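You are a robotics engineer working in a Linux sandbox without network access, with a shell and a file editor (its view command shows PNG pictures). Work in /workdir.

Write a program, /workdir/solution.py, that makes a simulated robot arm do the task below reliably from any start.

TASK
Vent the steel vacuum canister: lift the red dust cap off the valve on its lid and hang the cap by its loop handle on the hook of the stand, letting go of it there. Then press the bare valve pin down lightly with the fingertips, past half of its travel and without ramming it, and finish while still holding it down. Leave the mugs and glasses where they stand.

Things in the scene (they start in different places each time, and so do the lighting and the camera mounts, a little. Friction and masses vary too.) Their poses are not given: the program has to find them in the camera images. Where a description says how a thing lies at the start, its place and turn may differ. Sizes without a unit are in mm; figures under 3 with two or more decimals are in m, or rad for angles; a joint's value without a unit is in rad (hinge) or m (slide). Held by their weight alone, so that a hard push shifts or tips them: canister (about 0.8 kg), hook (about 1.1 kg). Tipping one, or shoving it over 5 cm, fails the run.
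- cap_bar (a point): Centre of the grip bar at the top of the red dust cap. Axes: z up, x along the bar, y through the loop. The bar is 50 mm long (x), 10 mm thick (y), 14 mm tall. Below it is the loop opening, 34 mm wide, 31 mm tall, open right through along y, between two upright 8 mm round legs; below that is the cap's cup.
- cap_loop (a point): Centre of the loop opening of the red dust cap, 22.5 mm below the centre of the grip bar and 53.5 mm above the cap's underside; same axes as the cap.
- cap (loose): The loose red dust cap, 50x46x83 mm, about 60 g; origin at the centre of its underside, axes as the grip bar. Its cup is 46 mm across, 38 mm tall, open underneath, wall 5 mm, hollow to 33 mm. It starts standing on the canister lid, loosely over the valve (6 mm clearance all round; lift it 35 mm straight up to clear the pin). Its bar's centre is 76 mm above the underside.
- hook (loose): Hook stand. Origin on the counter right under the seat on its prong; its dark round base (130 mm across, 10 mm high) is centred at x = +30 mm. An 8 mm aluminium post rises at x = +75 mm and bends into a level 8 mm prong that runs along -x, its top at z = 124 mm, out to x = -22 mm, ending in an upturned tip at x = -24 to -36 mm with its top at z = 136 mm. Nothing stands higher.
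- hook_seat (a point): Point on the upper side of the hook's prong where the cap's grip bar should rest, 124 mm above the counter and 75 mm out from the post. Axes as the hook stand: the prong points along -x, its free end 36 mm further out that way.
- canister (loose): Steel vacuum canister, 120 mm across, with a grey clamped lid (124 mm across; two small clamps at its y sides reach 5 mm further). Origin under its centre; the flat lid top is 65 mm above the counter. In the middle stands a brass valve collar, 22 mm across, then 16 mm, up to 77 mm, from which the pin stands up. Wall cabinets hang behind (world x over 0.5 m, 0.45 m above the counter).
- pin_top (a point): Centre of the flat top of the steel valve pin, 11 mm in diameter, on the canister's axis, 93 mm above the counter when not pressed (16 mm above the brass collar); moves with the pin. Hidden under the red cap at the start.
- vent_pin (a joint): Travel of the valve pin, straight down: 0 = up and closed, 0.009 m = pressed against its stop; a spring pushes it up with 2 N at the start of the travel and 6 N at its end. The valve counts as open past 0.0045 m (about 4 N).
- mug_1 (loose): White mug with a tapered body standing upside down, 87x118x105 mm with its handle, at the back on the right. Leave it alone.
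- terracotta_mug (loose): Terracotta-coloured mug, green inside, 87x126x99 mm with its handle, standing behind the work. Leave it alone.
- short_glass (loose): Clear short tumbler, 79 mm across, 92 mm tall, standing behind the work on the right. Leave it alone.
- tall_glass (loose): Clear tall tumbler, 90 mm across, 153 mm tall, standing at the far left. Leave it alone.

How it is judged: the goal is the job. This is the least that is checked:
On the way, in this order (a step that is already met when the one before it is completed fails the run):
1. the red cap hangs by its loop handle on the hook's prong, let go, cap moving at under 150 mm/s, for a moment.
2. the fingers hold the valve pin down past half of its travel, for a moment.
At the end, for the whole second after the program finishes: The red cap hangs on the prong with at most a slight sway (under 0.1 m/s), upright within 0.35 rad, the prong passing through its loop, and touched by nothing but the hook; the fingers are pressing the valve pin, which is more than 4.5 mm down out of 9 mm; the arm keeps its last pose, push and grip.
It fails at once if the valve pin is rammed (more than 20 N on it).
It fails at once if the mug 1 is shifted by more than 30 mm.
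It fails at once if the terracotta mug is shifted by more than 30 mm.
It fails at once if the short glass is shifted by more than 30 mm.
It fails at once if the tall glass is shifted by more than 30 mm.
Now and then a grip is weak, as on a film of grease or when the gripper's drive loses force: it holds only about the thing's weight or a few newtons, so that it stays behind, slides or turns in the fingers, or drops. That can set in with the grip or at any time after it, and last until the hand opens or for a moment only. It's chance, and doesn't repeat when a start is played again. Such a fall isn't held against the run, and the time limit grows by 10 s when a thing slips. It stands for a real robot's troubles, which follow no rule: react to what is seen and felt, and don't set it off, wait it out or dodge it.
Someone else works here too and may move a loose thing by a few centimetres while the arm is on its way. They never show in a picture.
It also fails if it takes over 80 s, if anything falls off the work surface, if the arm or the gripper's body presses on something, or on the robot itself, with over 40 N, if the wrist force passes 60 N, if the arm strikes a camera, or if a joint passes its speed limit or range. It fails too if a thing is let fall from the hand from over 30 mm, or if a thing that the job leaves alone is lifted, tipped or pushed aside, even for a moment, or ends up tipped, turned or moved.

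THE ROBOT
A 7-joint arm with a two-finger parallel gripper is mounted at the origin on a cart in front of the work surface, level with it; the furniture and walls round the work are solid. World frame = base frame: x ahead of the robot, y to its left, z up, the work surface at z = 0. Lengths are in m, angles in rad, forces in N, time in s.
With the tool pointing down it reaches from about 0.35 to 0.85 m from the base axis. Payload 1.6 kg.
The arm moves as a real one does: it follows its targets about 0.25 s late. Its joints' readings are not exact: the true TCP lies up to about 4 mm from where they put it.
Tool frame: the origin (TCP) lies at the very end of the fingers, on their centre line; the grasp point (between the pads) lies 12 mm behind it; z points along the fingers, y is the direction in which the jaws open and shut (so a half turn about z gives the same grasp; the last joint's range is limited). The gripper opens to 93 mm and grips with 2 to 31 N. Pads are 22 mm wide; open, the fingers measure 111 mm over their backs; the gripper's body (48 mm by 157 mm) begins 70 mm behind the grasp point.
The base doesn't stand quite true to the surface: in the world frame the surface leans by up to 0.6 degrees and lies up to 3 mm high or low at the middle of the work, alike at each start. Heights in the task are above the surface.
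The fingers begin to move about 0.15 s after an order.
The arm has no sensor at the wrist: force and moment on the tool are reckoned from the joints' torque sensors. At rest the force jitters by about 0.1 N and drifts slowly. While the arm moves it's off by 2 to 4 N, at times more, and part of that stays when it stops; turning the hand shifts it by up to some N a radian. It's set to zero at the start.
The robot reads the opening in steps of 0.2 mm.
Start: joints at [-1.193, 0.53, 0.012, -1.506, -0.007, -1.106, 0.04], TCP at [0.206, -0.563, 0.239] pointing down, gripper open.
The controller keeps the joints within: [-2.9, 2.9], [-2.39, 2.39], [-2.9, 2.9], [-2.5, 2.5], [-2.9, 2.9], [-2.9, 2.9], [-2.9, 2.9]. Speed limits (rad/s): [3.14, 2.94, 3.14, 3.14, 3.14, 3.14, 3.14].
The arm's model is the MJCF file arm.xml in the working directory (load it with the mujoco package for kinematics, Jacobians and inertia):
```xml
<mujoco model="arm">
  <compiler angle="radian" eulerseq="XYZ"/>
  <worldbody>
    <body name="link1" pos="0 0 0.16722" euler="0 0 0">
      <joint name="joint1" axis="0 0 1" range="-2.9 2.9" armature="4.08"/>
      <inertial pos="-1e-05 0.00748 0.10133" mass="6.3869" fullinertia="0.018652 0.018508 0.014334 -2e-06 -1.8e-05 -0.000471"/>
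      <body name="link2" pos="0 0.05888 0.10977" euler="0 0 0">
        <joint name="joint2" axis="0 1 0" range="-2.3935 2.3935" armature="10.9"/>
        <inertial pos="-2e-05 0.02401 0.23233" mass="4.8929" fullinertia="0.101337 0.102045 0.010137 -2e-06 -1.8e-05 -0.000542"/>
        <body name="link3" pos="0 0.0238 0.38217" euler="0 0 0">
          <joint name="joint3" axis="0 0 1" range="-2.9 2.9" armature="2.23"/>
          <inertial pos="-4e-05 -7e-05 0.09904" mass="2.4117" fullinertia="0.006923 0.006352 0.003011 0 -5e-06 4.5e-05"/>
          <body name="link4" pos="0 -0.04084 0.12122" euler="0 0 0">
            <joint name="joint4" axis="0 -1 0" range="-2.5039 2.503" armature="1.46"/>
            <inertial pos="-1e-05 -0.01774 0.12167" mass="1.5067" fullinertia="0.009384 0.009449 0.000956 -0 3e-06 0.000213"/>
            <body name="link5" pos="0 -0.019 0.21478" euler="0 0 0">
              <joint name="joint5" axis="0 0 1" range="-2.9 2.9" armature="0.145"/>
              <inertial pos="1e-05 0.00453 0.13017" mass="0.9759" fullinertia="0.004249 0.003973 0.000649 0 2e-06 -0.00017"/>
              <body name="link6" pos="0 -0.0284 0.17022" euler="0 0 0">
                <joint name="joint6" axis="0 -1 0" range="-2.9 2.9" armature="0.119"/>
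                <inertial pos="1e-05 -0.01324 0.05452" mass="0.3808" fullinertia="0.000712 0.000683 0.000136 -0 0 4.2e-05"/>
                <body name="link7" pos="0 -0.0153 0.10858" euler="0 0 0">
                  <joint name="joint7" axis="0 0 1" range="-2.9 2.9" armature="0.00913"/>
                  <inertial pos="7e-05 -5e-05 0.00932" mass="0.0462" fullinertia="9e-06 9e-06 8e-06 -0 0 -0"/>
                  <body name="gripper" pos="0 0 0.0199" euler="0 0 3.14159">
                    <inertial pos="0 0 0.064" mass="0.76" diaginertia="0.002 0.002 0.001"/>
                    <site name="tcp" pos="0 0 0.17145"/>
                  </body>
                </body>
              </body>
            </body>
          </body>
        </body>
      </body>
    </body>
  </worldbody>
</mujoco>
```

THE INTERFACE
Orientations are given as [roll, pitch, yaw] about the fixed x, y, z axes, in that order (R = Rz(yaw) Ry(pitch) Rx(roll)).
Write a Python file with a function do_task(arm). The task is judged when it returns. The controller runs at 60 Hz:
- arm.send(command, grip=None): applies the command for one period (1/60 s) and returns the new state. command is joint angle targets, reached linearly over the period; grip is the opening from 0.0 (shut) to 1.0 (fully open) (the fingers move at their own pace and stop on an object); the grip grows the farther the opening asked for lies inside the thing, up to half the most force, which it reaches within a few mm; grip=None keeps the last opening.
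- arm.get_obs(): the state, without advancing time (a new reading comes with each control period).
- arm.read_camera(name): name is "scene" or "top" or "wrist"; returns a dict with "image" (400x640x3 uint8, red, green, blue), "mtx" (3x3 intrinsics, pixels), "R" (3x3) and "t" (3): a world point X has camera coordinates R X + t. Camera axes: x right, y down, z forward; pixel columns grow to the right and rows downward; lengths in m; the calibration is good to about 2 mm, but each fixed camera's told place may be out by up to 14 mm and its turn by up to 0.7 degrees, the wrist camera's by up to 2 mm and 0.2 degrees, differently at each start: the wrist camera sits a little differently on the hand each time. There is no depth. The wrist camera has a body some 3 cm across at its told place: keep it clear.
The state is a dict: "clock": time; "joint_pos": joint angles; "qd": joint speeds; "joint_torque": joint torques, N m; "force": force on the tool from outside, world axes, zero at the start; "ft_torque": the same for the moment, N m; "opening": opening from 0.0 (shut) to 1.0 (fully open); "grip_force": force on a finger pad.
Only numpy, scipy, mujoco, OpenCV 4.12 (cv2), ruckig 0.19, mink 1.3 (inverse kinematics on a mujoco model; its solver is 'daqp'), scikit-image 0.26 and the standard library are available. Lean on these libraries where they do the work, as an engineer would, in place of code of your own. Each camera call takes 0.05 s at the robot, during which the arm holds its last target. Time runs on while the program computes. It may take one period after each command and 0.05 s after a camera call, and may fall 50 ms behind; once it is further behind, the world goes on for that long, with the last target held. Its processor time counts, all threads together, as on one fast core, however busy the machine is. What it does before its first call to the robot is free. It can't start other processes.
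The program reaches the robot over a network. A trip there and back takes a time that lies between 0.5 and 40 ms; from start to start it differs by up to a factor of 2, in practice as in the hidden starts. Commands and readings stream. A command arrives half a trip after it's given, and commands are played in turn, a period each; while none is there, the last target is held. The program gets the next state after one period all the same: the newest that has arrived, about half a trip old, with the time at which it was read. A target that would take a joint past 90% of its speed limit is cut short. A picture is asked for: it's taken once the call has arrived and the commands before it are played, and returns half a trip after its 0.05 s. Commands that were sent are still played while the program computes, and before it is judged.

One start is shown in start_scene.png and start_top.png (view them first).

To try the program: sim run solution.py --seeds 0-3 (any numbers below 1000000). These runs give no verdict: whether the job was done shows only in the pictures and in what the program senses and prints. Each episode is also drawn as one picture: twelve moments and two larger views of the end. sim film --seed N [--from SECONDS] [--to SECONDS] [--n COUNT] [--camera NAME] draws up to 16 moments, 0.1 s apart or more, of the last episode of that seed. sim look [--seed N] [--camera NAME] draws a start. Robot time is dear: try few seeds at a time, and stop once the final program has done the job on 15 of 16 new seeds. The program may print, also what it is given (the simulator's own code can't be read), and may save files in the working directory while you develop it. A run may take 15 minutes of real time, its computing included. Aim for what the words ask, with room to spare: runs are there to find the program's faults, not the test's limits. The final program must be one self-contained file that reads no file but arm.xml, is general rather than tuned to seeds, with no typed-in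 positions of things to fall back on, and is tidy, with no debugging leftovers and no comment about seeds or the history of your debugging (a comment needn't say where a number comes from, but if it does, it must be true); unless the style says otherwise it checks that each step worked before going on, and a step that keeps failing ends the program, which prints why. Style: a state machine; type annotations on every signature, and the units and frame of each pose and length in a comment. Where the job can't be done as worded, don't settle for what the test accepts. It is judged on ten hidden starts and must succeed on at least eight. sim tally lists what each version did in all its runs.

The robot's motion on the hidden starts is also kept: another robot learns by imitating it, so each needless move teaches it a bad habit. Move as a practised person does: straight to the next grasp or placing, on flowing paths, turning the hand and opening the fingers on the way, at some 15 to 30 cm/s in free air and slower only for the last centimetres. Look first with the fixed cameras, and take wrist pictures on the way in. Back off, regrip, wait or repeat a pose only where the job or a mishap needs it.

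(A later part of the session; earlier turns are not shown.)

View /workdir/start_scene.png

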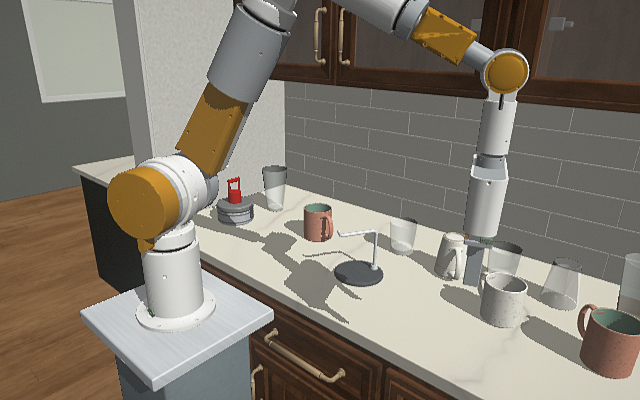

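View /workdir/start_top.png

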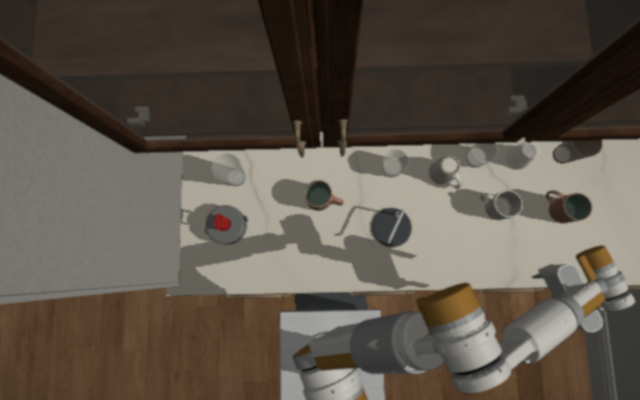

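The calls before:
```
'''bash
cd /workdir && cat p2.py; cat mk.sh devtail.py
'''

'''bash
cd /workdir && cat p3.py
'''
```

```text


# ---------------------------------------------------------------- motion

PERIOD = 1 / 60  # s
FULL_OPENING = 0.093  # m
JOINT_STEP = 2.4 * PERIOD  # largest change of a joint target per period, rad
FAST, NEAR, CREEP = 0.28, 0.12, 0.012  # m/s: in free air, near things, on the pin
TURN_ARM = 0.18  # m of path that take as long as 1 rad of turn


def coordinates(tool: Pose) -> Array:
    """World x, y, z (m), roll, pitch, yaw (rad), the yaw within a half turn of straight out."""
    roll, pitch, yaw = Rotation.from_matrix(tool[:3, :3]).as_euler("xyz")
    outward = np.arctan2(tool[1, 3], tool[0, 3])
    return np.r_[tool[:3, 3], roll % (2 * np.pi), pitch, outward + wrap(yaw - outward)]


class Kinematics:
    """Forward and inverse kinematics, keeping the elbow above the line to the hand."""

    def __init__(self) -> None:
        model = mujoco.MjModel.from_xml_path("arm.xml")
        self.config = mink.Configuration(model)
        self.reach = mink.FrameTask("tcp", "site", position_cost=1.0, orientation_cost=0.5)
        self.elbow = mink.PostureTask(model, cost=[0, 0, 0.003, 0, 0, 0, 0])
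        self.elbow.set_target(np.zeros(7))
        self.limits = [mink.ConfigurationLimit(model, min_distance_from_limits=0.04)]

    def forward(self, joints: Array) -> Pose:
        self.config.update(joints)
        return self.config.get_transform_frame_to_world("tcp", "site").as_matrix()

    def inverse(self, tool: Pose, joints: Array, rounds: int = 2) -> Array:
        """Joint angles (rad) for the tool pose, starting from `joints`."""
        self.config.update(joints)
        self.reach.set_target(mink.SE3.from_matrix(tool))
        for _ in range(rounds):
            speed = mink.solve_ik(self.config, [self.reach, self.elbow], PERIOD, "daqp",
                                  damping=1e-5, limits=self.limits)
            self.config.integrate_inplace(speed, PERIOD)
        return self.config.q.copy()


@dataclass
class Stroke:
    """A straight, jerk-limited move. Strokes that overlap in time add up to one flowing path."""
    start: float  # path time, s
    change: Array  # world x, y, z (m), roll, pitch, yaw (rad)
    length: float  # m
    profile: ruckig.Trajectory

    def left(self, time: float) -> Array:
        return self.change * (1 - self.profile.at_time(time - self.start)[0][0] / self.length)


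class Hand:
    """Streams the tool along its strokes and reads the sensors."""

    def __init__(self, arm: Any) -> None:
        self.kinematics = Kinematics()
        self.arm = arm
        self.obs = arm.get_obs()
        self.joints = np.array(self.obs["joint_pos"])  # last target, rad
        self.end = coordinates(self.tool)  # where the strokes end: world, m and rad
        self.strokes: list[Stroke] = []
        self.time = 0.0  # path time, s
        self.behind = 0  # periods of path time to make up
        self.forces = deque([self.obs["force"]], maxlen=15)  # the last quarter second, world, N
        self.jaws = FULL_OPENING  # opening asked for, m
        self.mount = np.linalg.inv(self.tool) @ self.look().pose  # wrist camera in the tool frame

    @property
    def tool(self) -> Pose:
        """The measured tool pose."""
        return self.kinematics.forward(self.obs["joint_pos"])

    @property
    def goal(self) -> Pose:
        """The tool pose at the strokes' end."""
        return pose(self.end[:3], self.end[3:])

    @property
    def opening(self) -> float:
        """Measured gap between the pads (m)."""
        return self.obs["opening"] * FULL_OPENING

    @property
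    def left(self) -> Array:
        """What the strokes still have to cover: world x, y, z (m), roll, pitch, yaw (rad)."""
        return sum((stroke.left(self.time) for stroke in self.strokes), np.zeros(6))

    @staticmethod
    def span(change: Array) -> float:
        """Length (m) of a change of coordinates, turns counted as path."""
        return float(max(np.linalg.norm(change[:3]), TURN_ARM * np.abs(change[3:]).max()))

    def go(self, tool: Pose, speed: float) -> None:
        """Add a stroke from the end of the present ones to `tool`, at up to `speed` (m/s)."""
        change = coordinates(tool) - self.end
        length = self.span(change)
        if length < 1e-4:
            return
        request, profile = ruckig.InputParameter(1), ruckig.Trajectory(1)
        request.current_position, request.target_position = [0.0], [length]
        request.max_velocity, request.max_acceleration, request.max_jerk = [speed], [0.9], [6.0]
        ruckig.Ruckig(1).calculate(request, profile)
        self.strokes.append(Stroke(self.time, change, length, profile))
        self.end = self.end + change

    def halt(self) -> None:
        """Drop what is left of the strokes."""
        self.end, self.strokes, self.behind = self.end - self.left, [], 0

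    def step(self) -> None:
        """One control period."""
        self.time += PERIOD * (2 if self.behind else 1)
        self.behind = max(self.behind - 1, 0)
        self.strokes = [s for s in self.strokes if self.time - s.start < s.profile.duration]
        now = self.end - self.left
        change = self.kinematics.inverse(pose(now[:3], now[3:]), self.joints) - self.joints
        self.joints = self.joints + change / max(1.0, np.abs(change).max() / JOINT_STEP)
        self.obs = self.arm.send(self.joints, self.jaws / FULL_OPENING)
        self.forces.append(self.obs["force"])

    def until(self, done: Callable[[], bool], timeout: float = 8.0) -> bool:
        """Keep moving until `done()`; False if `timeout` (s) runs out first."""
        deadline = self.obs["clock"] + timeout
        while not done():
            if self.obs["clock"] > deadline:
                return False
            self.step()
        return True

    def nearly(self, distance: float) -> bool:
        """Whether the target is within `distance` (m) of the strokes' end."""
        return self.span(self.left) <= distance

    def arrived(self, distance: float) -> bool:
        """Whether the lagging arm itself is within `distance` (m) of the strokes' end."""
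        return self.nearly(distance) and self.span(coordinates(self.tool) - self.end) <= distance

    def bumped(self, force: float) -> bool:
        """Whether the force on the tool has just changed by more than `force` (N)."""
        return bool(np.linalg.norm(np.subtract(self.forces[-1], self.forces[0])) > force)

    def wait(self, duration: float) -> None:
        self.until(lambda: False, duration)

    def can_follow(self, tools: list[Pose]) -> bool:
        """Whether the joints can take the tool smoothly through these poses, the wrist never
        straightening."""
        joints, start = self.joints, self.end
        for end in map(coordinates, tools):
            for now in np.linspace(start, end, 2 + int(self.span(end - start) / 0.015))[1:]:
                tool = pose(now[:3], now[3:])
                before, joints = joints, self.kinematics.inverse(tool, joints)
                if (np.abs(joints - before).max() > 0.19 or joints[5] > -0.1
                        or np.abs(self.kinematics.forward(joints) - tool).max() > 0.002):
                    return False
            start = end
        return True

    def spheres(self, gap: float) -> Array:
        """Spheres (tool frame x, y, z, radius; m) that fill the hand with the jaws `gap` apart."""
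        fingers = [(x, side * (gap / 2 + 0.003 + 0.07 * back), -back, 0.005 + 0.05 * back)
                   for x, side in product((-0.006, 0.006), (-1, 1))
                   for back in np.arange(0.005, 0.08, 0.01)]
        body = [(0.0, y, z, 0.026)
                for y, z in product(np.linspace(-0.057, 0.057, 5), (-0.098, -0.125, -0.15))]
        wrist = [(0.0, 0.0, -0.20, 0.05), (0.0, 0.0, -0.25, 0.05), (0.0, 0.0, -0.30, 0.07)]
        return np.array([*fingers, *body, *wrist, (*self.mount[:3, 3], 0.025)])

    def look(self, camera: str = "wrist") -> View:
        """Take a picture. The path runs ahead before it and catches up after it, so that the
        arm glides through the pause in its targets."""
        if self.strokes:
            self.behind = 2
            self.until(lambda: not self.behind)
            self.behind = 2
        view = View(self.arm.read_camera(camera))
        self.obs = self.arm.get_obs()
        return view

    def tool_in(self, view: View) -> Pose:
        """The tool pose at the moment of a wrist picture."""
        return view.pose @ np.linalg.inv(self.mount)
cat p1.py p2.py p3.py > solution.py; (cat solution.py; echo "VERB=${1:-['all']}"; cat devtail.py ${2:-/dev/null}) > dev.py

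import sys;sys.path.insert(0,'/workdir')
from rec import Rec
np.set_printoptions(precision=1,suppress=True,linewidth=200)
def _S(T): return f"{T[:3,3]*1000} {heading(T):.3f}/{lean(T):.3f}"
_job=[None]
def _wrapstate(n):
    f=getattr(Job,n)
    def g(self):
        _job[0]=self;self.hand.arm.tag=n;r=f(self)
        if n in VERB or VERB==['all']: print(f"{self.hand.obs['clock']:.2f} {n} end tool {self.hand.tool[:3,3]*1000} cap {_S(self.cap)} held {_S(self.held)} hook {_S(self.hook)} lid {self.lid*1000} pad {self.hand.obs['grip_force']:.1f}")
        return r
    setattr(Job,n,g)
for _s in State:
    if _s is not State.DONE: _wrapstate(_s.name.lower())
_do=do_task
def do_task(arm):
    arm=Rec(arm)
    try: _do(arm)
    finally: arm.save()
```

```text


# ---------------------------------------------------------------- the job

COUNTER = ((0.38, 0.0), (0.18, 0.46))  # centre and half size of the work area, world x, y, m
BASE_KEEP_OUT = 0.15  # radius about the robot's base axis, m
GRIP_HEIGHT = 0.050  # fingertips on the handle, cap frame z, m
PALM = 0.082  # from the fingertips to the gripper's body, m
OPEN, NARROW, SQUEEZE = 0.074, 0.062, 0.035  # jaws round the cap, in tight places, gripping, m
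CARRY_HEIGHT = 0.148  # cap's underside above the counter, m
VIEW_HEIGHT = 0.19  # fingertips above the counter when looking for a dropped cap, m
FRONT_X = -0.075  # where the cap comes down in front of the tip, hook frame, m
THREAD_Z = (TIP_TOP + PRONG_Z - ROD_RADIUS) / 2 - LOOP_CENTRE  # cap's underside, hook frame, m
HUNG_Z = PRONG_TOP - BAR_UNDERSIDE  # underside of the hanging cap, hook frame, m
LET_GO_Z = HUNG_Z + 0.0025  # the same when let go, the bar just clear of the prong, m
PRESS_DEPTH = 0.0068  # pin travel, midway between "open" and its stop, m
PIN_TRAVEL = 0.009  # m, over which its spring pushes back with 2 to 6 N
PAD_SHARE = 0.46  # of a push on the shut fingertips that shows as pad force, as measured
FIRM = 11.0  # least pad force of a sound grip, N
MAX_VISITS = 7  # to any one state


def pointing_down(position: Any, yaw: float) -> Pose:
    """Upright tool at a world position (m), as near to `yaw` (rad) as the wrist turns with ease."""
    outward = np.arctan2(position[1], position[0])
    return pose(position, (np.pi, 0, outward + np.clip(wrap(yaw - outward), -2.2, 2.2)))


def hovering(tool: Pose) -> Pose:
    """The pose raised until a cap held by its cup clears everything on the counter."""
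    return raised(tool, max(0.17 - tool[2, 3], 0.03))


class State(Enum):
    SURVEY = auto()
    REACH = auto()
    GRIP = auto()
    CARRY = auto()
    THREAD = auto()
    RELEASE = auto()
    SEEK_VALVE = auto()
    PRESS = auto()
    DONE = auto()
    # Only after a mishap:
    CHECK_GRIP = auto()
    RESEAT = auto()
    SET_DOWN = auto()
    FIND_CAP = auto()
    STAND_UP = auto()


class GiveUp(Exception):
    """The job cannot go on; the message says why."""


class Job:
    """The state machine: each state is a method that returns the next state."""

    def __init__(self, arm: Any) -> None:
        self.hand = Hand(arm)
        self.cap = np.eye(4)  # where the cap was last seen out of the hand, world, m
        self.held = np.eye(4)  # the cap in the tool frame, m
        self.hook = np.eye(4)  # world, m
        self.lid = np.zeros(3)  # centre of the lid's top, world, m
        self.mug = np.zeros((0, 2))  # points on the terracotta mug, world x, y, m
        self.cap_on_valve = True  # until it is first gripped, the cap marks the lid's centre
        self.visits = dict.fromkeys(State, 0)
        self.trouble = "none"

    def run(self) -> None:
        state = State.SURVEY
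        while state is not State.DONE:
            self.visits[state] += 1
            if self.visits[state] > MAX_VISITS:
                raise GiveUp(f"{state.name} keeps failing; last trouble: {self.trouble}")
            state = getattr(self, state.name.lower())()

    def mishap(self, trouble: str, state: State) -> State:
        self.trouble = trouble
        print(f"{self.hand.obs['clock']:.1f} s: {trouble}; going to {state.name}")
        return state

    # ---- sensing

    def look_at_cap(self) -> bool:
        """Update the free cap from a wrist picture; False if it is not seen well."""
        view = self.hand.look()
        outline = cap_outline(view)
        if outline is None:
            return False
        outline = off_the_prong(view, outline, self.hook)
        if lean(self.cap) < 0.1:
            cap, misfit = see_standing_cap(view, outline, self.cap[2, 3])
        else:
            cap, misfit = fit_cap(view, outline, [self.cap], FREE)
        if misfit < GOOD_FIT:
            self.cap = cap
        return misfit < GOOD_FIT

    def sight_cap(self, camera: str) -> tuple[View, Array, Array] | None:
        """A picture, the cap's outline (px) in it and its rough world x, y (m), if in reach."""
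        view = self.hand.look(camera)
        outline = cap_outline(view)
        if outline is None:
            return None
        where = view.on_plane(outline.mean(axis=0), LID_HEIGHT / 2)[:2]
        near = np.all(np.abs(where - COUNTER[0]) < np.add(COUNTER[1], 0.08))
        return (view, outline, where) if near else None

    def slip_in(self, view: View) -> float:
        """Update the held cap from a wrist picture; return how far (m) its loop or cup has
        shifted in the fingers, infinite if it is not seen there."""
        outline, tool = cap_outline(view), self.hand.tool_in(view)
        if outline is None:
            return np.inf
        outline = off_the_prong(view, outline, self.hook)
        cap, misfit = fit_cap(view, outline, [tool @ self.held], HELD)
        if misfit > GOOD_FIT:
            guesses = [tool @ self.held @ pose((0, 0, CAP_HEIGHT - slide), (turn, 0, 0))
                       @ pose((0, 0, -CAP_HEIGHT))
                       for slide, turn in product((0, 0.01, 0.02), (-0.5, -0.25, 0, 0.25, 0.5))]
            cap, misfit = fit_cap(view, outline, guesses, HELD, tries=2)
        if misfit > GOOD_FIT:
            return np.inf
        before, self.held = self.held, np.linalg.inv(tool) @ cap
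        marks = [(0, 0, CUP_HEIGHT), (0, 0, BAR_UNDERSIDE)]
        return float(np.linalg.norm(place(before, marks) - place(self.held, marks), axis=1).max())

    def look_at_hook(self, view: View) -> bool:
        hook = see_hook(view, self.hook)
        if hook is not None:
            self.hook = hook
        return hook is not None

    def look_at_valve(self) -> bool:
        lid = see_valve(self.hand.look(), self.lid)
        if lid is not None:
            self.lid = lid
        return lid is not None

    def holding(self) -> bool:
        """Whether something as wide as the cap is between the closed jaws."""
        return 0.043 < self.hand.opening < 0.054

    def firm(self) -> bool:
        return self.holding() and self.hand.obs["grip_force"] > FIRM

    def on_prong(self, cap: Pose) -> bool:
        """Whether the prong passes through the loop of a cap at this pose."""
        x, y, z = place(np.linalg.inv(cap) @ self.hook, HOOK_RODS).T
        return bool(np.any((np.abs(x) < 0.017) & (np.abs(y) < 0.004)
                           & (z > CUP_HEIGHT) & (z < BAR_UNDERSIDE + 0.003)))

    def hangs_well(self, cap: Pose) -> bool:
        """Whether a cap at this pose hangs upright on the level part of the prong."""
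        x = place(np.linalg.inv(self.hook) @ cap, (0, 0, BAR_UNDERSIDE))[0]
        return self.on_prong(cap) and x > -0.022 and lean(cap) < 0.25

    # ---- free space

    def counter_z(self, xy: Array) -> float:
        """World z (m) of the counter, from its height at the hook and at the canister."""
        way = self.lid[:2] - self.hook[:2, 3]
        share = np.clip((xy - self.hook[:2, 3]) @ way / (way @ way), 0.0, 1.0)
        return float((1 - share) * self.hook[2, 3] + share * (self.lid[2] - LID_HEIGHT))

    def room(self, points: Array) -> Array:
        """Distance (m) from each world point to the nearest thing or the work area's limits."""
        xy, z = points[:, :2], points[:, 2]
        from_pin = np.linalg.norm(xy - self.lid[:2], axis=1)
        from_base = np.linalg.norm(xy - place(self.hook, (BASE_X, 0, 0))[:2], axis=1)
        back, side = np.add(*COUNTER)
        from_crockery = np.minimum(back - 0.04 - xy[:, 0], side + xy[:, 1])  # behind and right
        return np.min([
            np.maximum(from_pin - LID_RADIUS, z - self.lid[2]),
            np.maximum(from_pin - 0.011, z - self.lid[2] - PIN_ABOVE_LID),
            np.maximum(from_base - BASE_RADIUS, z - self.hook[2, 3] - BASE_HEIGHT),
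            cdist(points, place(self.hook, HOOK_RODS)).min(axis=1) - ROD_RADIUS,
            np.maximum(cdist(xy, self.mug).min(axis=1, initial=1.0) - 0.015, z - MUG_HEIGHT),
            np.maximum(from_crockery, z - GLASS_HEIGHT),
            back - xy[:, 0], side - xy[:, 1], np.linalg.norm(xy, axis=1) - BASE_KEEP_OUT], axis=0)

    def hand_room(self, tool: Pose, gap: float, margin: float = 0.0) -> float:
        """Least distance (m) from the hand at `tool`, jaws `gap` (m) apart, to the counter or
        to within `margin` (m) of anything on it."""
        spheres = self.hand.spheres(gap)
        centres = place(tool, spheres[:, :3])
        over_counter = centres[:, 2] - self.counter_z(tool[:2, 3])
        return float((np.minimum(self.room(centres) - margin, over_counter) - spheres[:, 3]).min())

    def free_spots(self, near: Array) -> Array:
        """World points (m) on the counter with room to grasp the cap there, nearest first."""
        spots = grid(*COUNTER, 0.03)
        front = COUNTER[0][0] - COUNTER[1][0]
        roomy = self.room(np.c_[spots, np.full(len(spots), GRIP_HEIGHT)]) > 0.075
        spots = spots[roomy & (spots[:, 0] > front + 0.07) & (np.linalg.norm(spots, axis=1) > 0.33)]
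        if not len(spots):
            raise GiveUp("no free place on the counter to stand the cap")
        spots = spots[np.argsort(np.linalg.norm(spots - near[:2], axis=1))]
        return np.c_[spots, [self.counter_z(spot) for spot in spots]]

    # ---- tool poses

    def on_handle(self, height: float) -> Pose:
        """Jaws across the bar's ends, fingertips at cap frame z `height` (m). Of the two such
        grasps: from afar, the one that twists the wrist less; from close by, the nearer one."""
        outward = np.arctan2(self.cap[1, 3], self.cap[0, 3])
        close = np.linalg.norm(self.hand.end[:2] - self.cap[:2, 3]) < 0.15

        def effort(tool: Pose) -> float:
            twist = wrap(heading(tool) - outward)
            turn = abs(outward + twist - self.hand.end[5])
            return (turn if close else abs(twist)) + (10 if abs(twist) > 2.7 else 0)

        return min((self.cap @ pose((0, 0, height), (np.pi, 0, side * np.pi / 2))
                    for side in (1, -1)), key=effort)

    def on_cup(self, tilt: float, side: int) -> Pose:
        """Jaws level across the cup of the lying cap, the hand leaning `tilt` (rad) towards the
        handle; `side` (+-1) picks between the two such grasps."""
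        axis = np.arctan2(self.cap[1, 2], self.cap[0, 2])
        middle = pose(place(self.cap, (0, 0, CUP_HEIGHT / 2)), (np.pi, tilt, axis))
        return middle @ pose((0, 0, 0.007), (0, 0, 0 if side > 0 else np.pi))

    def at_hook(self, x: float, z: float) -> Pose:
        """Tool pose that holds the cap upright, its loop facing the prong, its underside at
        hook frame (x, 0, z) (m) and the camera on the post's side."""
        tools = [self.hook @ pose((x, 0, z), (0, 0, side * np.pi / 2)) @ np.linalg.inv(self.held)
                 for side in (1, -1)]
        return min(tools, key=lambda tool: abs(wrap(heading(tool) - heading(self.hook))))

    def over_pin(self, height: float) -> Pose:
        """Fingertips `height` (m) above the raised pin, the hand keeping its yaw."""
        return pointing_down(self.lid + (0, 0, PIN_ABOVE_LID + height), self.hand.end[5])

    def plan_stand_up(self) -> tuple[float, int, Pose]:
        """Choose a grasp on the lying cap (see `on_cup`) and the tool pose that puts it down:
        standing if the arm can manage that, else lying in the open where it can at the next try."""
        hand, spots = self.hand, self.free_spots(self.cap[:3, 3])[:36:4]
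        plans = []
        for tilt, side in product((0.65, 0.5, 0.3, 0.0, -0.3, -0.6), (1, -1)):
            grasp = self.on_cup(tilt, side)
            room = min(self.hand_room(raised(grasp, up), NARROW) for up in (0, 0.02, 0.05, 0.09))
            if room < -0.003 or not hand.can_follow([hovering(grasp), grasp]):
                continue
            held = np.linalg.inv(grasp) @ self.cap
            start, risk = coordinates(grasp), 300 * max(0.003 - room, 0.0)
            # From a lean of 0.15 rad the cap rights itself when let go.
            for cap_lean, yaw in product((0.15, np.pi / 2), np.arange(12) * np.pi / 6):
                hand_lean = tilt - lean(self.cap) + cap_lean
                if hand_lean < -1.25:
                    continue
                turn = pose(rpy=(np.pi, side * hand_lean, yaw))
                lowest = place(turn @ held, np.vstack(CAP_PARTS))[:, 2].min()  # m
                for spot in spots:
                    end = pose(spot + (0, 0, 0.003 - lowest)) @ turn
                    cost = risk + hand.span(coordinates(end) - start) + 0.2 * abs(hand_lean)
                    if cap_lean > 1.0:
                        # The next pick-up wants the handle across the arm's line, with room beyond.
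                        if not 0.0 < side * np.cos(yaw - np.arctan2(spot[1], spot[0])) < 0.5:
                            continue
                        beyond = self.room(place(end @ held, [(0, 0, 0.12)]))[0]
                        cost += 1.5 + 30 * max(0.09 - beyond, 0.0)
                    plans.append((cost, tilt, side, end))
        for _, tilt, side, end in sorted(plans, key=lambda plan: plan[0]):
            path = [hovering(self.on_cup(tilt, side)), hovering(end), end, hovering(end),
                    pointing_down((*end[:2, 3], VIEW_HEIGHT), heading(end))]
            if (all(self.hand_room(raised(end, up), OPEN, 0.02) > 0 for up in (0, 0.05, 0.1))
                    and hand.can_follow(path)):
                return tilt, side, end
        raise GiveUp("the fallen cap lies where the hand cannot pick it up")

    # ---- moves shared by states

    def rise_to(self, z: float) -> None:
        """Straight up to world z (m), if lower; returns in time to blend into the next move."""
        hand = self.hand
        if hand.end[2] < z:
            hand.go(raised(hand.goal, z - hand.end[2]), 0.2)
            hand.until(lambda: hand.nearly(0.015))

    def back_off(self) -> None:
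        """Stop, and take the target back to where the lagging arm is."""
        self.hand.halt()
        self.hand.go(self.hand.tool, FAST)

    def lift_cap(self, cap: Pose) -> None:
        """Start lifting the cap, now at `cap`, to carrying height, round the prong if under it."""
        hand = self.hand
        middle = place(cap, CAP_MIDDLE)
        rods = place(self.hook, HOOK_RODS)
        away = (middle - rods[cdist([middle[:2]], rods[:, :2]).argmin()]) * (1, 1, 0)
        if np.linalg.norm(away) < 0.06 and middle[2] < PRONG_Z:
            hand.go(raised(hand.goal, 0.014), NEAR)
            hand.until(lambda: hand.nearly(0.004))
            hand.go(pose(0.06 * unit(away) - away) @ hand.goal, NEAR)
            hand.until(lambda: hand.nearly(0.004))
            cap = raised(cap, 0.014)
        hand.go(raised(hand.goal, max(CARRY_HEIGHT + self.hook[2, 3] - cap[2, 3], 0.03)), 0.2)

    def withdraw(self) -> None:
        """Take the held cap back along the prong until it is clear of the tip."""
        hand = self.hand
< truncated lines 304-402 >
...f.slip_in(hand.look()) > 0.005:
            return self.mishap("the cap does not follow the hand", State.CHECK_GRIP)
        hand.until(lambda: hand.nearly(0.03))
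        return State.CARRY

    def carry(self) -> State:
        """Bring the cap across to the front of the hook's tip, watching both."""
        hand = self.hand

        def clear_to_descend() -> bool:
            way = np.linspace(hand.end[:3] - hand.left[:3], hand.end[:3], 8)
            x, y, _ = place(np.linalg.inv(self.hook), way).T
            return hand.nearly(0.003) or (hand.nearly(0.06)
                                          and np.hypot(np.minimum(x - TIP_X, 0), y).min() > 0.034)

        hand.go(self.at_hook(FRONT_X, CARRY_HEIGHT), FAST)
        for moment in (lambda: hand.nearly(0.09), clear_to_descend, lambda: hand.arrived(0.01)):
            hand.until(lambda: moment() or not self.firm())
            if not self.firm() or self.slip_in(view := hand.look()) > 0.003:
                return self.mishap("the cap slips", State.CHECK_GRIP)
            if hook_seen := self.look_at_hook(view):
                hand.go(self.at_hook(FRONT_X, CARRY_HEIGHT), FAST)
                if clear_to_descend():
                    break
        if not hook_seen:
            top = hand.look("top")
            region = grid(place(self.hook, (BASE_X, 0, 0))[:2], (0.1, 0.1), 0.006)
            self.hook = find_hook(top, region, self.hook[2, 3], np.arange(-1.5, 1.5, 0.04))
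            return self.mishap("the hook is not in sight", State.CARRY)
        hand.until(clear_to_descend)
        return State.THREAD

    def thread(self) -> State:
        """Come down in front of the tip, pass the loop over it and lower the bar to the seat."""
        hand = self.hand
        hand.go(self.at_hook(FRONT_X, THREAD_Z), 0.16)
        # Each leg: when it starts (m left of the one before), whether to look first,
        # where it ends (hook frame x, z; m) and its speed (m/s).
        for left, look, (x, z), speed in ((0.022, True, (FRONT_X, THREAD_Z), NEAR),
                                          (0.005, False, (0.0, THREAD_Z), 0.1),
                                          (0.058, True, (0.0, THREAD_Z), NEAR),
                                          (0.008, False, (0.0, LET_GO_Z), 0.05)):
            hand.until(lambda: hand.nearly(left) or hand.bumped(6.0) or not self.firm())
            before, blocked = self.hook, hand.bumped(6.0)
            if not self.firm() or (look and self.slip_in(view := hand.look()) > 0.003):
                return self.mishap("the cap slips", State.CHECK_GRIP)
            if blocked or (look and not self.look_at_hook(view)):
                self.withdraw()
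                self.rise_to(self.at_hook(FRONT_X, CARRY_HEIGHT)[2, 3])
                return self.mishap("the hook is in the way or out of sight", State.CARRY)
            if apart(before, self.hook) > 0.009:
                if place(np.linalg.inv(self.hook), hand.end[:3])[0] > TIP_X - CUP_RADIUS - 0.004:
                    self.withdraw()
                return self.mishap("the hook has moved", State.THREAD)
            hand.go(self.at_hook(x, z), speed)
        hand.until(lambda: hand.arrived(0.005) or not self.holding(), 2.0)
        view = hand.look()
        if not self.holding() or self.slip_in(view) > 0.003:
            return self.mishap("the cap slips", State.CHECK_GRIP)
        self.look_at_hook(view)
        if not self.on_prong(hand.tool @ self.held):
            self.withdraw()
            return self.mishap("the loop has missed the prong", State.THREAD)
        return State.RELEASE

    def release(self) -> State:
        """Let go, rise off the handle and see that the cap hangs."""
        hand = self.hand
        self.cap = hand.tool @ self.held
        self.open_jaws()
        hand.go(raised(hand.goal, 0.07), 0.2)
        hand.until(lambda: hand.nearly(0.03))
        view = hand.look()
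        outline = cap_outline(view)
        if outline is not None:
            outline = off_the_prong(view, outline, self.hook)
            cap, misfit = fit_cap(view, outline, [self.cap], FREE)
            if misfit < GOOD_FIT and self.hangs_well(cap):
                hand.until(lambda: hand.nearly(0.02))
                return State.SEEK_VALVE
        return self.mishap("the cap is not seen hanging", State.FIND_CAP)

    def seek_valve(self) -> State:
        """Bring the shut fingers over the pin, steering by wrist pictures."""
        hand = self.hand
        hand.go(self.over_pin(0.08), FAST)
        hand.until(lambda: hand.tool[2, 3] > self.hook[2, 3] + TIP_TOP + 0.015, 1.0)
        hand.jaws = 0.0
        for moment in (lambda: hand.nearly(0.05), lambda: hand.nearly(0.004),
                       lambda: hand.arrived(0.01)):
            hand.until(moment)
            if self.look_at_valve():
                break
        else:
            self.change_view(State.SEEK_VALVE)
            self.look_at_valve()
            return self.mishap("the valve is not in sight", State.SEEK_VALVE)
        hand.go(self.over_pin(0.08), FAST)
        hand.until(lambda: hand.nearly(0.045))
        hand.go(self.over_pin(0.007), NEAR)
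        for height in (0.052, 0.02):  # fingertips above the pin, m
            hand.until(lambda: hand.tool[2, 3] < self.over_pin(height)[2, 3], 2.0)
            before = self.lid
            if not self.look_at_valve() or np.linalg.norm(self.lid - before) > 0.012:
                self.back_off()
                return self.mishap("the canister has moved", State.SEEK_VALVE)
            hand.go(self.over_pin(0.007), NEAR)
        return State.PRESS

    def press(self) -> State:
        """Feel for the pin, then push it a set depth, short of its hard stop."""
        hand = self.hand
        hand.until(lambda: hand.nearly(0.002))
        free = np.mean(hand.forces, axis=0)[2]  # upward force before contact, N

        def on_pads() -> bool:
            return hand.obs["grip_force"] > 0.4

        def push() -> float:
            """Force on the pin (N): from the pads, which do not drift, or else from the arm."""
            return hand.obs["grip_force"] / PAD_SHARE if on_pads() else hand.obs["force"][2] - free

        hand.go(self.over_pin(-0.010), CREEP)
        if hand.until(lambda: on_pads() or push() > 4.0, 2.0):
            depth = np.clip((push() - 2.0) / 4.0, 0.0, 0.6) * PIN_TRAVEL  # so far, m
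            top = hand.tool[2, 3] + depth  # of the raised pin, world z, m
            hand.halt()
            hand.go(raised(hand.goal, top - PRESS_DEPTH - hand.end[2]), CREEP)
            hand.until(lambda: hand.arrived(0.0005) or push() > 7.5, 1.5)
            if push() > 7.5:  # on the stop already: ease off it
                hand.halt()
                hand.go(raised(hand.tool, 0.002), NEAR)
                hand.wait(0.6)
            hand.wait(0.15)
            if 4.3 < push() < 7.5:
                print(f"Cap hung; holding the pin {1000 * (top - hand.tool[2, 3]):.1f} mm down "
                      f"with {push():.1f} N")
                return State.DONE
        self.back_off()
        self.rise_to(self.over_pin(0.04)[2, 3])
        return self.mishap("the pin is not felt giving way", State.SEEK_VALVE)

    # ---- the states after a mishap

    def check_grip(self) -> State:
        """Stop, and see whether the cap is lost, still sliding or held well again."""
        hand = self.hand
        hand.halt()
        slip = np.inf
        for _ in range(2):
            hand.wait(0.2)
            if not self.holding():
                return self.mishap("the cap is out of the hand", State.FIND_CAP)
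            slip = self.slip_in(hand.look())
        cap = hand.tool @ self.held
        if self.on_prong(cap):
            return State.RESEAT
        x, y, z = place(np.linalg.inv(self.hook), cap[:3, 3])  # hook frame, m
        if abs(y) < 0.05 and FRONT_X - 0.02 < x < POST_X and HUNG_Z - 0.02 < z < TIP_TOP:
            self.withdraw()
        bar_in_jaws = place(self.held, (0, 0, CAP_HEIGHT))[2] < -0.010
        if self.firm() and slip < 0.0015 and bar_in_jaws and lean(self.held) > np.pi - 0.4:
            self.rise_to(CARRY_HEIGHT + self.hook[2, 3] + self.held[2, 3] - 0.005)
            return State.CARRY
        return self.mishap("the grip is weak", State.SET_DOWN)

    def reseat(self) -> State:
        """Take a held cap that is already over the prong on to the seat."""
        hand = self.hand
        x = place(np.linalg.inv(self.hook) @ hand.goal @ self.held, (0, 0, BAR_UNDERSIDE))[0]
        way = [(x, THREAD_Z), (0.0, THREAD_Z)] if abs(x) > 0.012 else []  # hook frame x, z, m
        for x, z in (*way, (0.0, LET_GO_Z)):
            hand.until(lambda: hand.nearly(0.002))
            hand.go(self.at_hook(x, z), 0.06)
        hand.until(lambda: hand.arrived(0.0025) or hand.bumped(6.0), 2.0)
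        return State.RELEASE

    def set_down(self) -> State:
        """Stand the loosely held cap back where it was lifted from, or on a free spot."""
        hand = self.hand
        cap = hand.goal @ self.held
        if apart(cap, self.cap) < 0.006:
            spot = self.cap[:3, 3]
        else:
            spot = self.free_spots(cap[:3, 3])[0]
        standing = pose(spot, (0, 0, heading(cap)))
        if apart(cap, standing) > 0.006:
            way = np.linspace(cap[:3, 3], (*spot[:2], cap[2, 3]), 10)
            if self.room(np.vstack([way, way + (0, 0, LOOP_CENTRE)])).min() < CUP_RADIUS + 0.01:
                self.rise_to(hand.end[2] + spot[2] + CARRY_HEIGHT - cap[2, 3])
            height = (hand.goal @ self.held)[2, 3] - spot[2]
            hand.go(raised(standing, height) @ np.linalg.inv(self.held), 0.2)
            hand.until(lambda: hand.nearly(0.008) or not self.holding())
        for height, speed in ((0.02, NEAR), (0.004, 0.04)):  # of its underside above the spot, m
            if self.holding() and (hand.goal @ self.held)[2, 3] - spot[2] > height + 0.002:
                hand.go(raised(standing, height) @ np.linalg.inv(self.held), speed)
                hand.until(lambda: hand.arrived(0.004) or hand.bumped(7.0) or not self.holding())
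                if hand.bumped(7.0) or not self.holding():
                    self.back_off()
                    break
                self.slip_in(hand.look())
        self.cap = hand.tool @ self.held
        self.open_jaws()
        if self.look_at_cap() and lean(self.cap) < 0.1 and self.cap[2, 3] < spot[2] + 0.01:
            return State.REACH
        return State.FIND_CAP

    def find_cap(self) -> State:
        """Find the cap wherever it has come to rest."""
        hand = self.hand
        hand.halt()
        self.open_jaws()
        self.rise_to(VIEW_HEIGHT - 0.015)
        hand.until(lambda: hand.arrived(0.02))
        sighting = next(filter(None, map(self.sight_cap, ("wrist", "top", "scene"))), None)
        if sighting is None:  # the arm may hide it: swing along the counter
            x, y = hand.end[:2]
            hand.go(pointing_down((max(x, 0.3), y - np.copysign(0.25, y), VIEW_HEIGHT), 0.0), FAST)
            hand.until(lambda: hand.arrived(0.02))
            return self.mishap("the cap is not in the work area", State.FIND_CAP)

        view, outline, where = sighting
        for _ in range(6):  # until it lies still under the camera
            if np.linalg.norm(where - hand.end[:2]) > 0.03 or lean(hand.goal) < np.pi - 0.05:
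                above = np.minimum(where, np.add(*COUNTER) - 0.09)  # clear of wall and cabinets
                above *= max(1.0, 0.28 / np.linalg.norm(above))  # and of the robot's base
                hand.go(pointing_down((*above, VIEW_HEIGHT), hand.end[5]), FAST)
            hand.until(lambda: hand.arrived(0.004), 3.0)
            hand.wait(0.15)
            before, sighting = where, self.sight_cap("wrist")
            if sighting is None:
                self.change_view(State.FIND_CAP)
                return self.mishap("the cap is not in sight", State.FIND_CAP)
            view, outline, where = sighting
            if np.linalg.norm(where - before) < 0.003:
                break

        self.look_at_hook(view)
        outline = off_the_prong(view, outline, self.hook)
        floors = [self.counter_z(where)]
        if np.linalg.norm(where - self.lid[:2]) < LID_RADIUS + 0.04:
            floors.append(self.lid[2])
        fits = [see_fallen_cap(view, outline, floor_z) for floor_z in floors]
        if np.linalg.norm(where - self.hook[:2, 3]) < 0.1:
            hung = [self.hook @ pose((x, 0, HUNG_Z), (0, 0, np.pi / 2))
                    for x in np.arange(-0.03, 0.06, 0.01)]
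            fits.append(fit_cap(view, outline, hung, FREE))
        cap, misfit = min(fits, key=lambda fit: fit[1])
        if misfit > GOOD_FIT:
            self.change_view(State.FIND_CAP)
            return self.mishap("the cap's pose is unclear", State.FIND_CAP)
        self.cap = cap
        if self.hangs_well(cap):
            return State.SEEK_VALVE
        return State.REACH if lean(cap) < 0.6 else State.STAND_UP

    def stand_up(self) -> State:
        """Take the lying cap by its cup with a leaning hand, turn it upright and stand it down."""
        hand = self.hand
        tilt, side, end = self.plan_stand_up()
        grasp = self.on_cup(tilt, side)
        hand.jaws = NARROW
        hand.go(hovering(grasp), 0.17)
        hand.until(lambda: hand.nearly(0.02))
        hand.go(raised(grasp, 0.045), 0.15)
        hand.until(lambda: hand.arrived(0.02))
        before = self.cap
        if self.look_at_cap() and apart(before, self.cap) > 0.015:
            return self.mishap("the cap has rolled on", State.FIND_CAP)
        if abs(lean(before) - lean(self.cap)) > 0.15:
            return self.mishap("the cap lies otherwise than it seemed", State.STAND_UP)
        hand.go(self.on_cup(tilt, side), 0.08)
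        hand.until(lambda: hand.arrived(0.003) or hand.bumped(9.0), 3.0)
        if hand.bumped(9.0):
            self.back_off()
            return self.mishap("something is in the way of the fingers", State.FIND_CAP)
        hand.jaws = SQUEEZE
        if not hand.until(self.firm, 0.7):
            return self.mishap("no firm grip on the cup", State.FIND_CAP)
        self.lift_cap(self.cap)
        for tool, speed in ((hovering(end), 0.16), (raised(end, 0.012), 0.15), (end, 0.03)):
            hand.until(lambda: hand.nearly(0.01) or not self.holding())
            if not self.holding():
                return self.mishap("the cap is out of the hand", State.FIND_CAP)
            hand.go(tool, speed)
        if hand.until(lambda: hand.arrived(0.002) or hand.bumped(6.0), 3.0) and hand.bumped(6.0):
            self.back_off()
        self.open_jaws()
        self.rise_to(hovering(end)[2, 3])
        hand.go(pointing_down((*end[:2, 3], VIEW_HEIGHT), hand.end[5]), 0.17)
        hand.until(lambda: hand.nearly(0.0))
        return State.FIND_CAP


def do_task(arm: Any) -> None:
    try:
        Job(arm).run()
    except GiveUp as reason:
        print(f"Giving up: {reason}")
```

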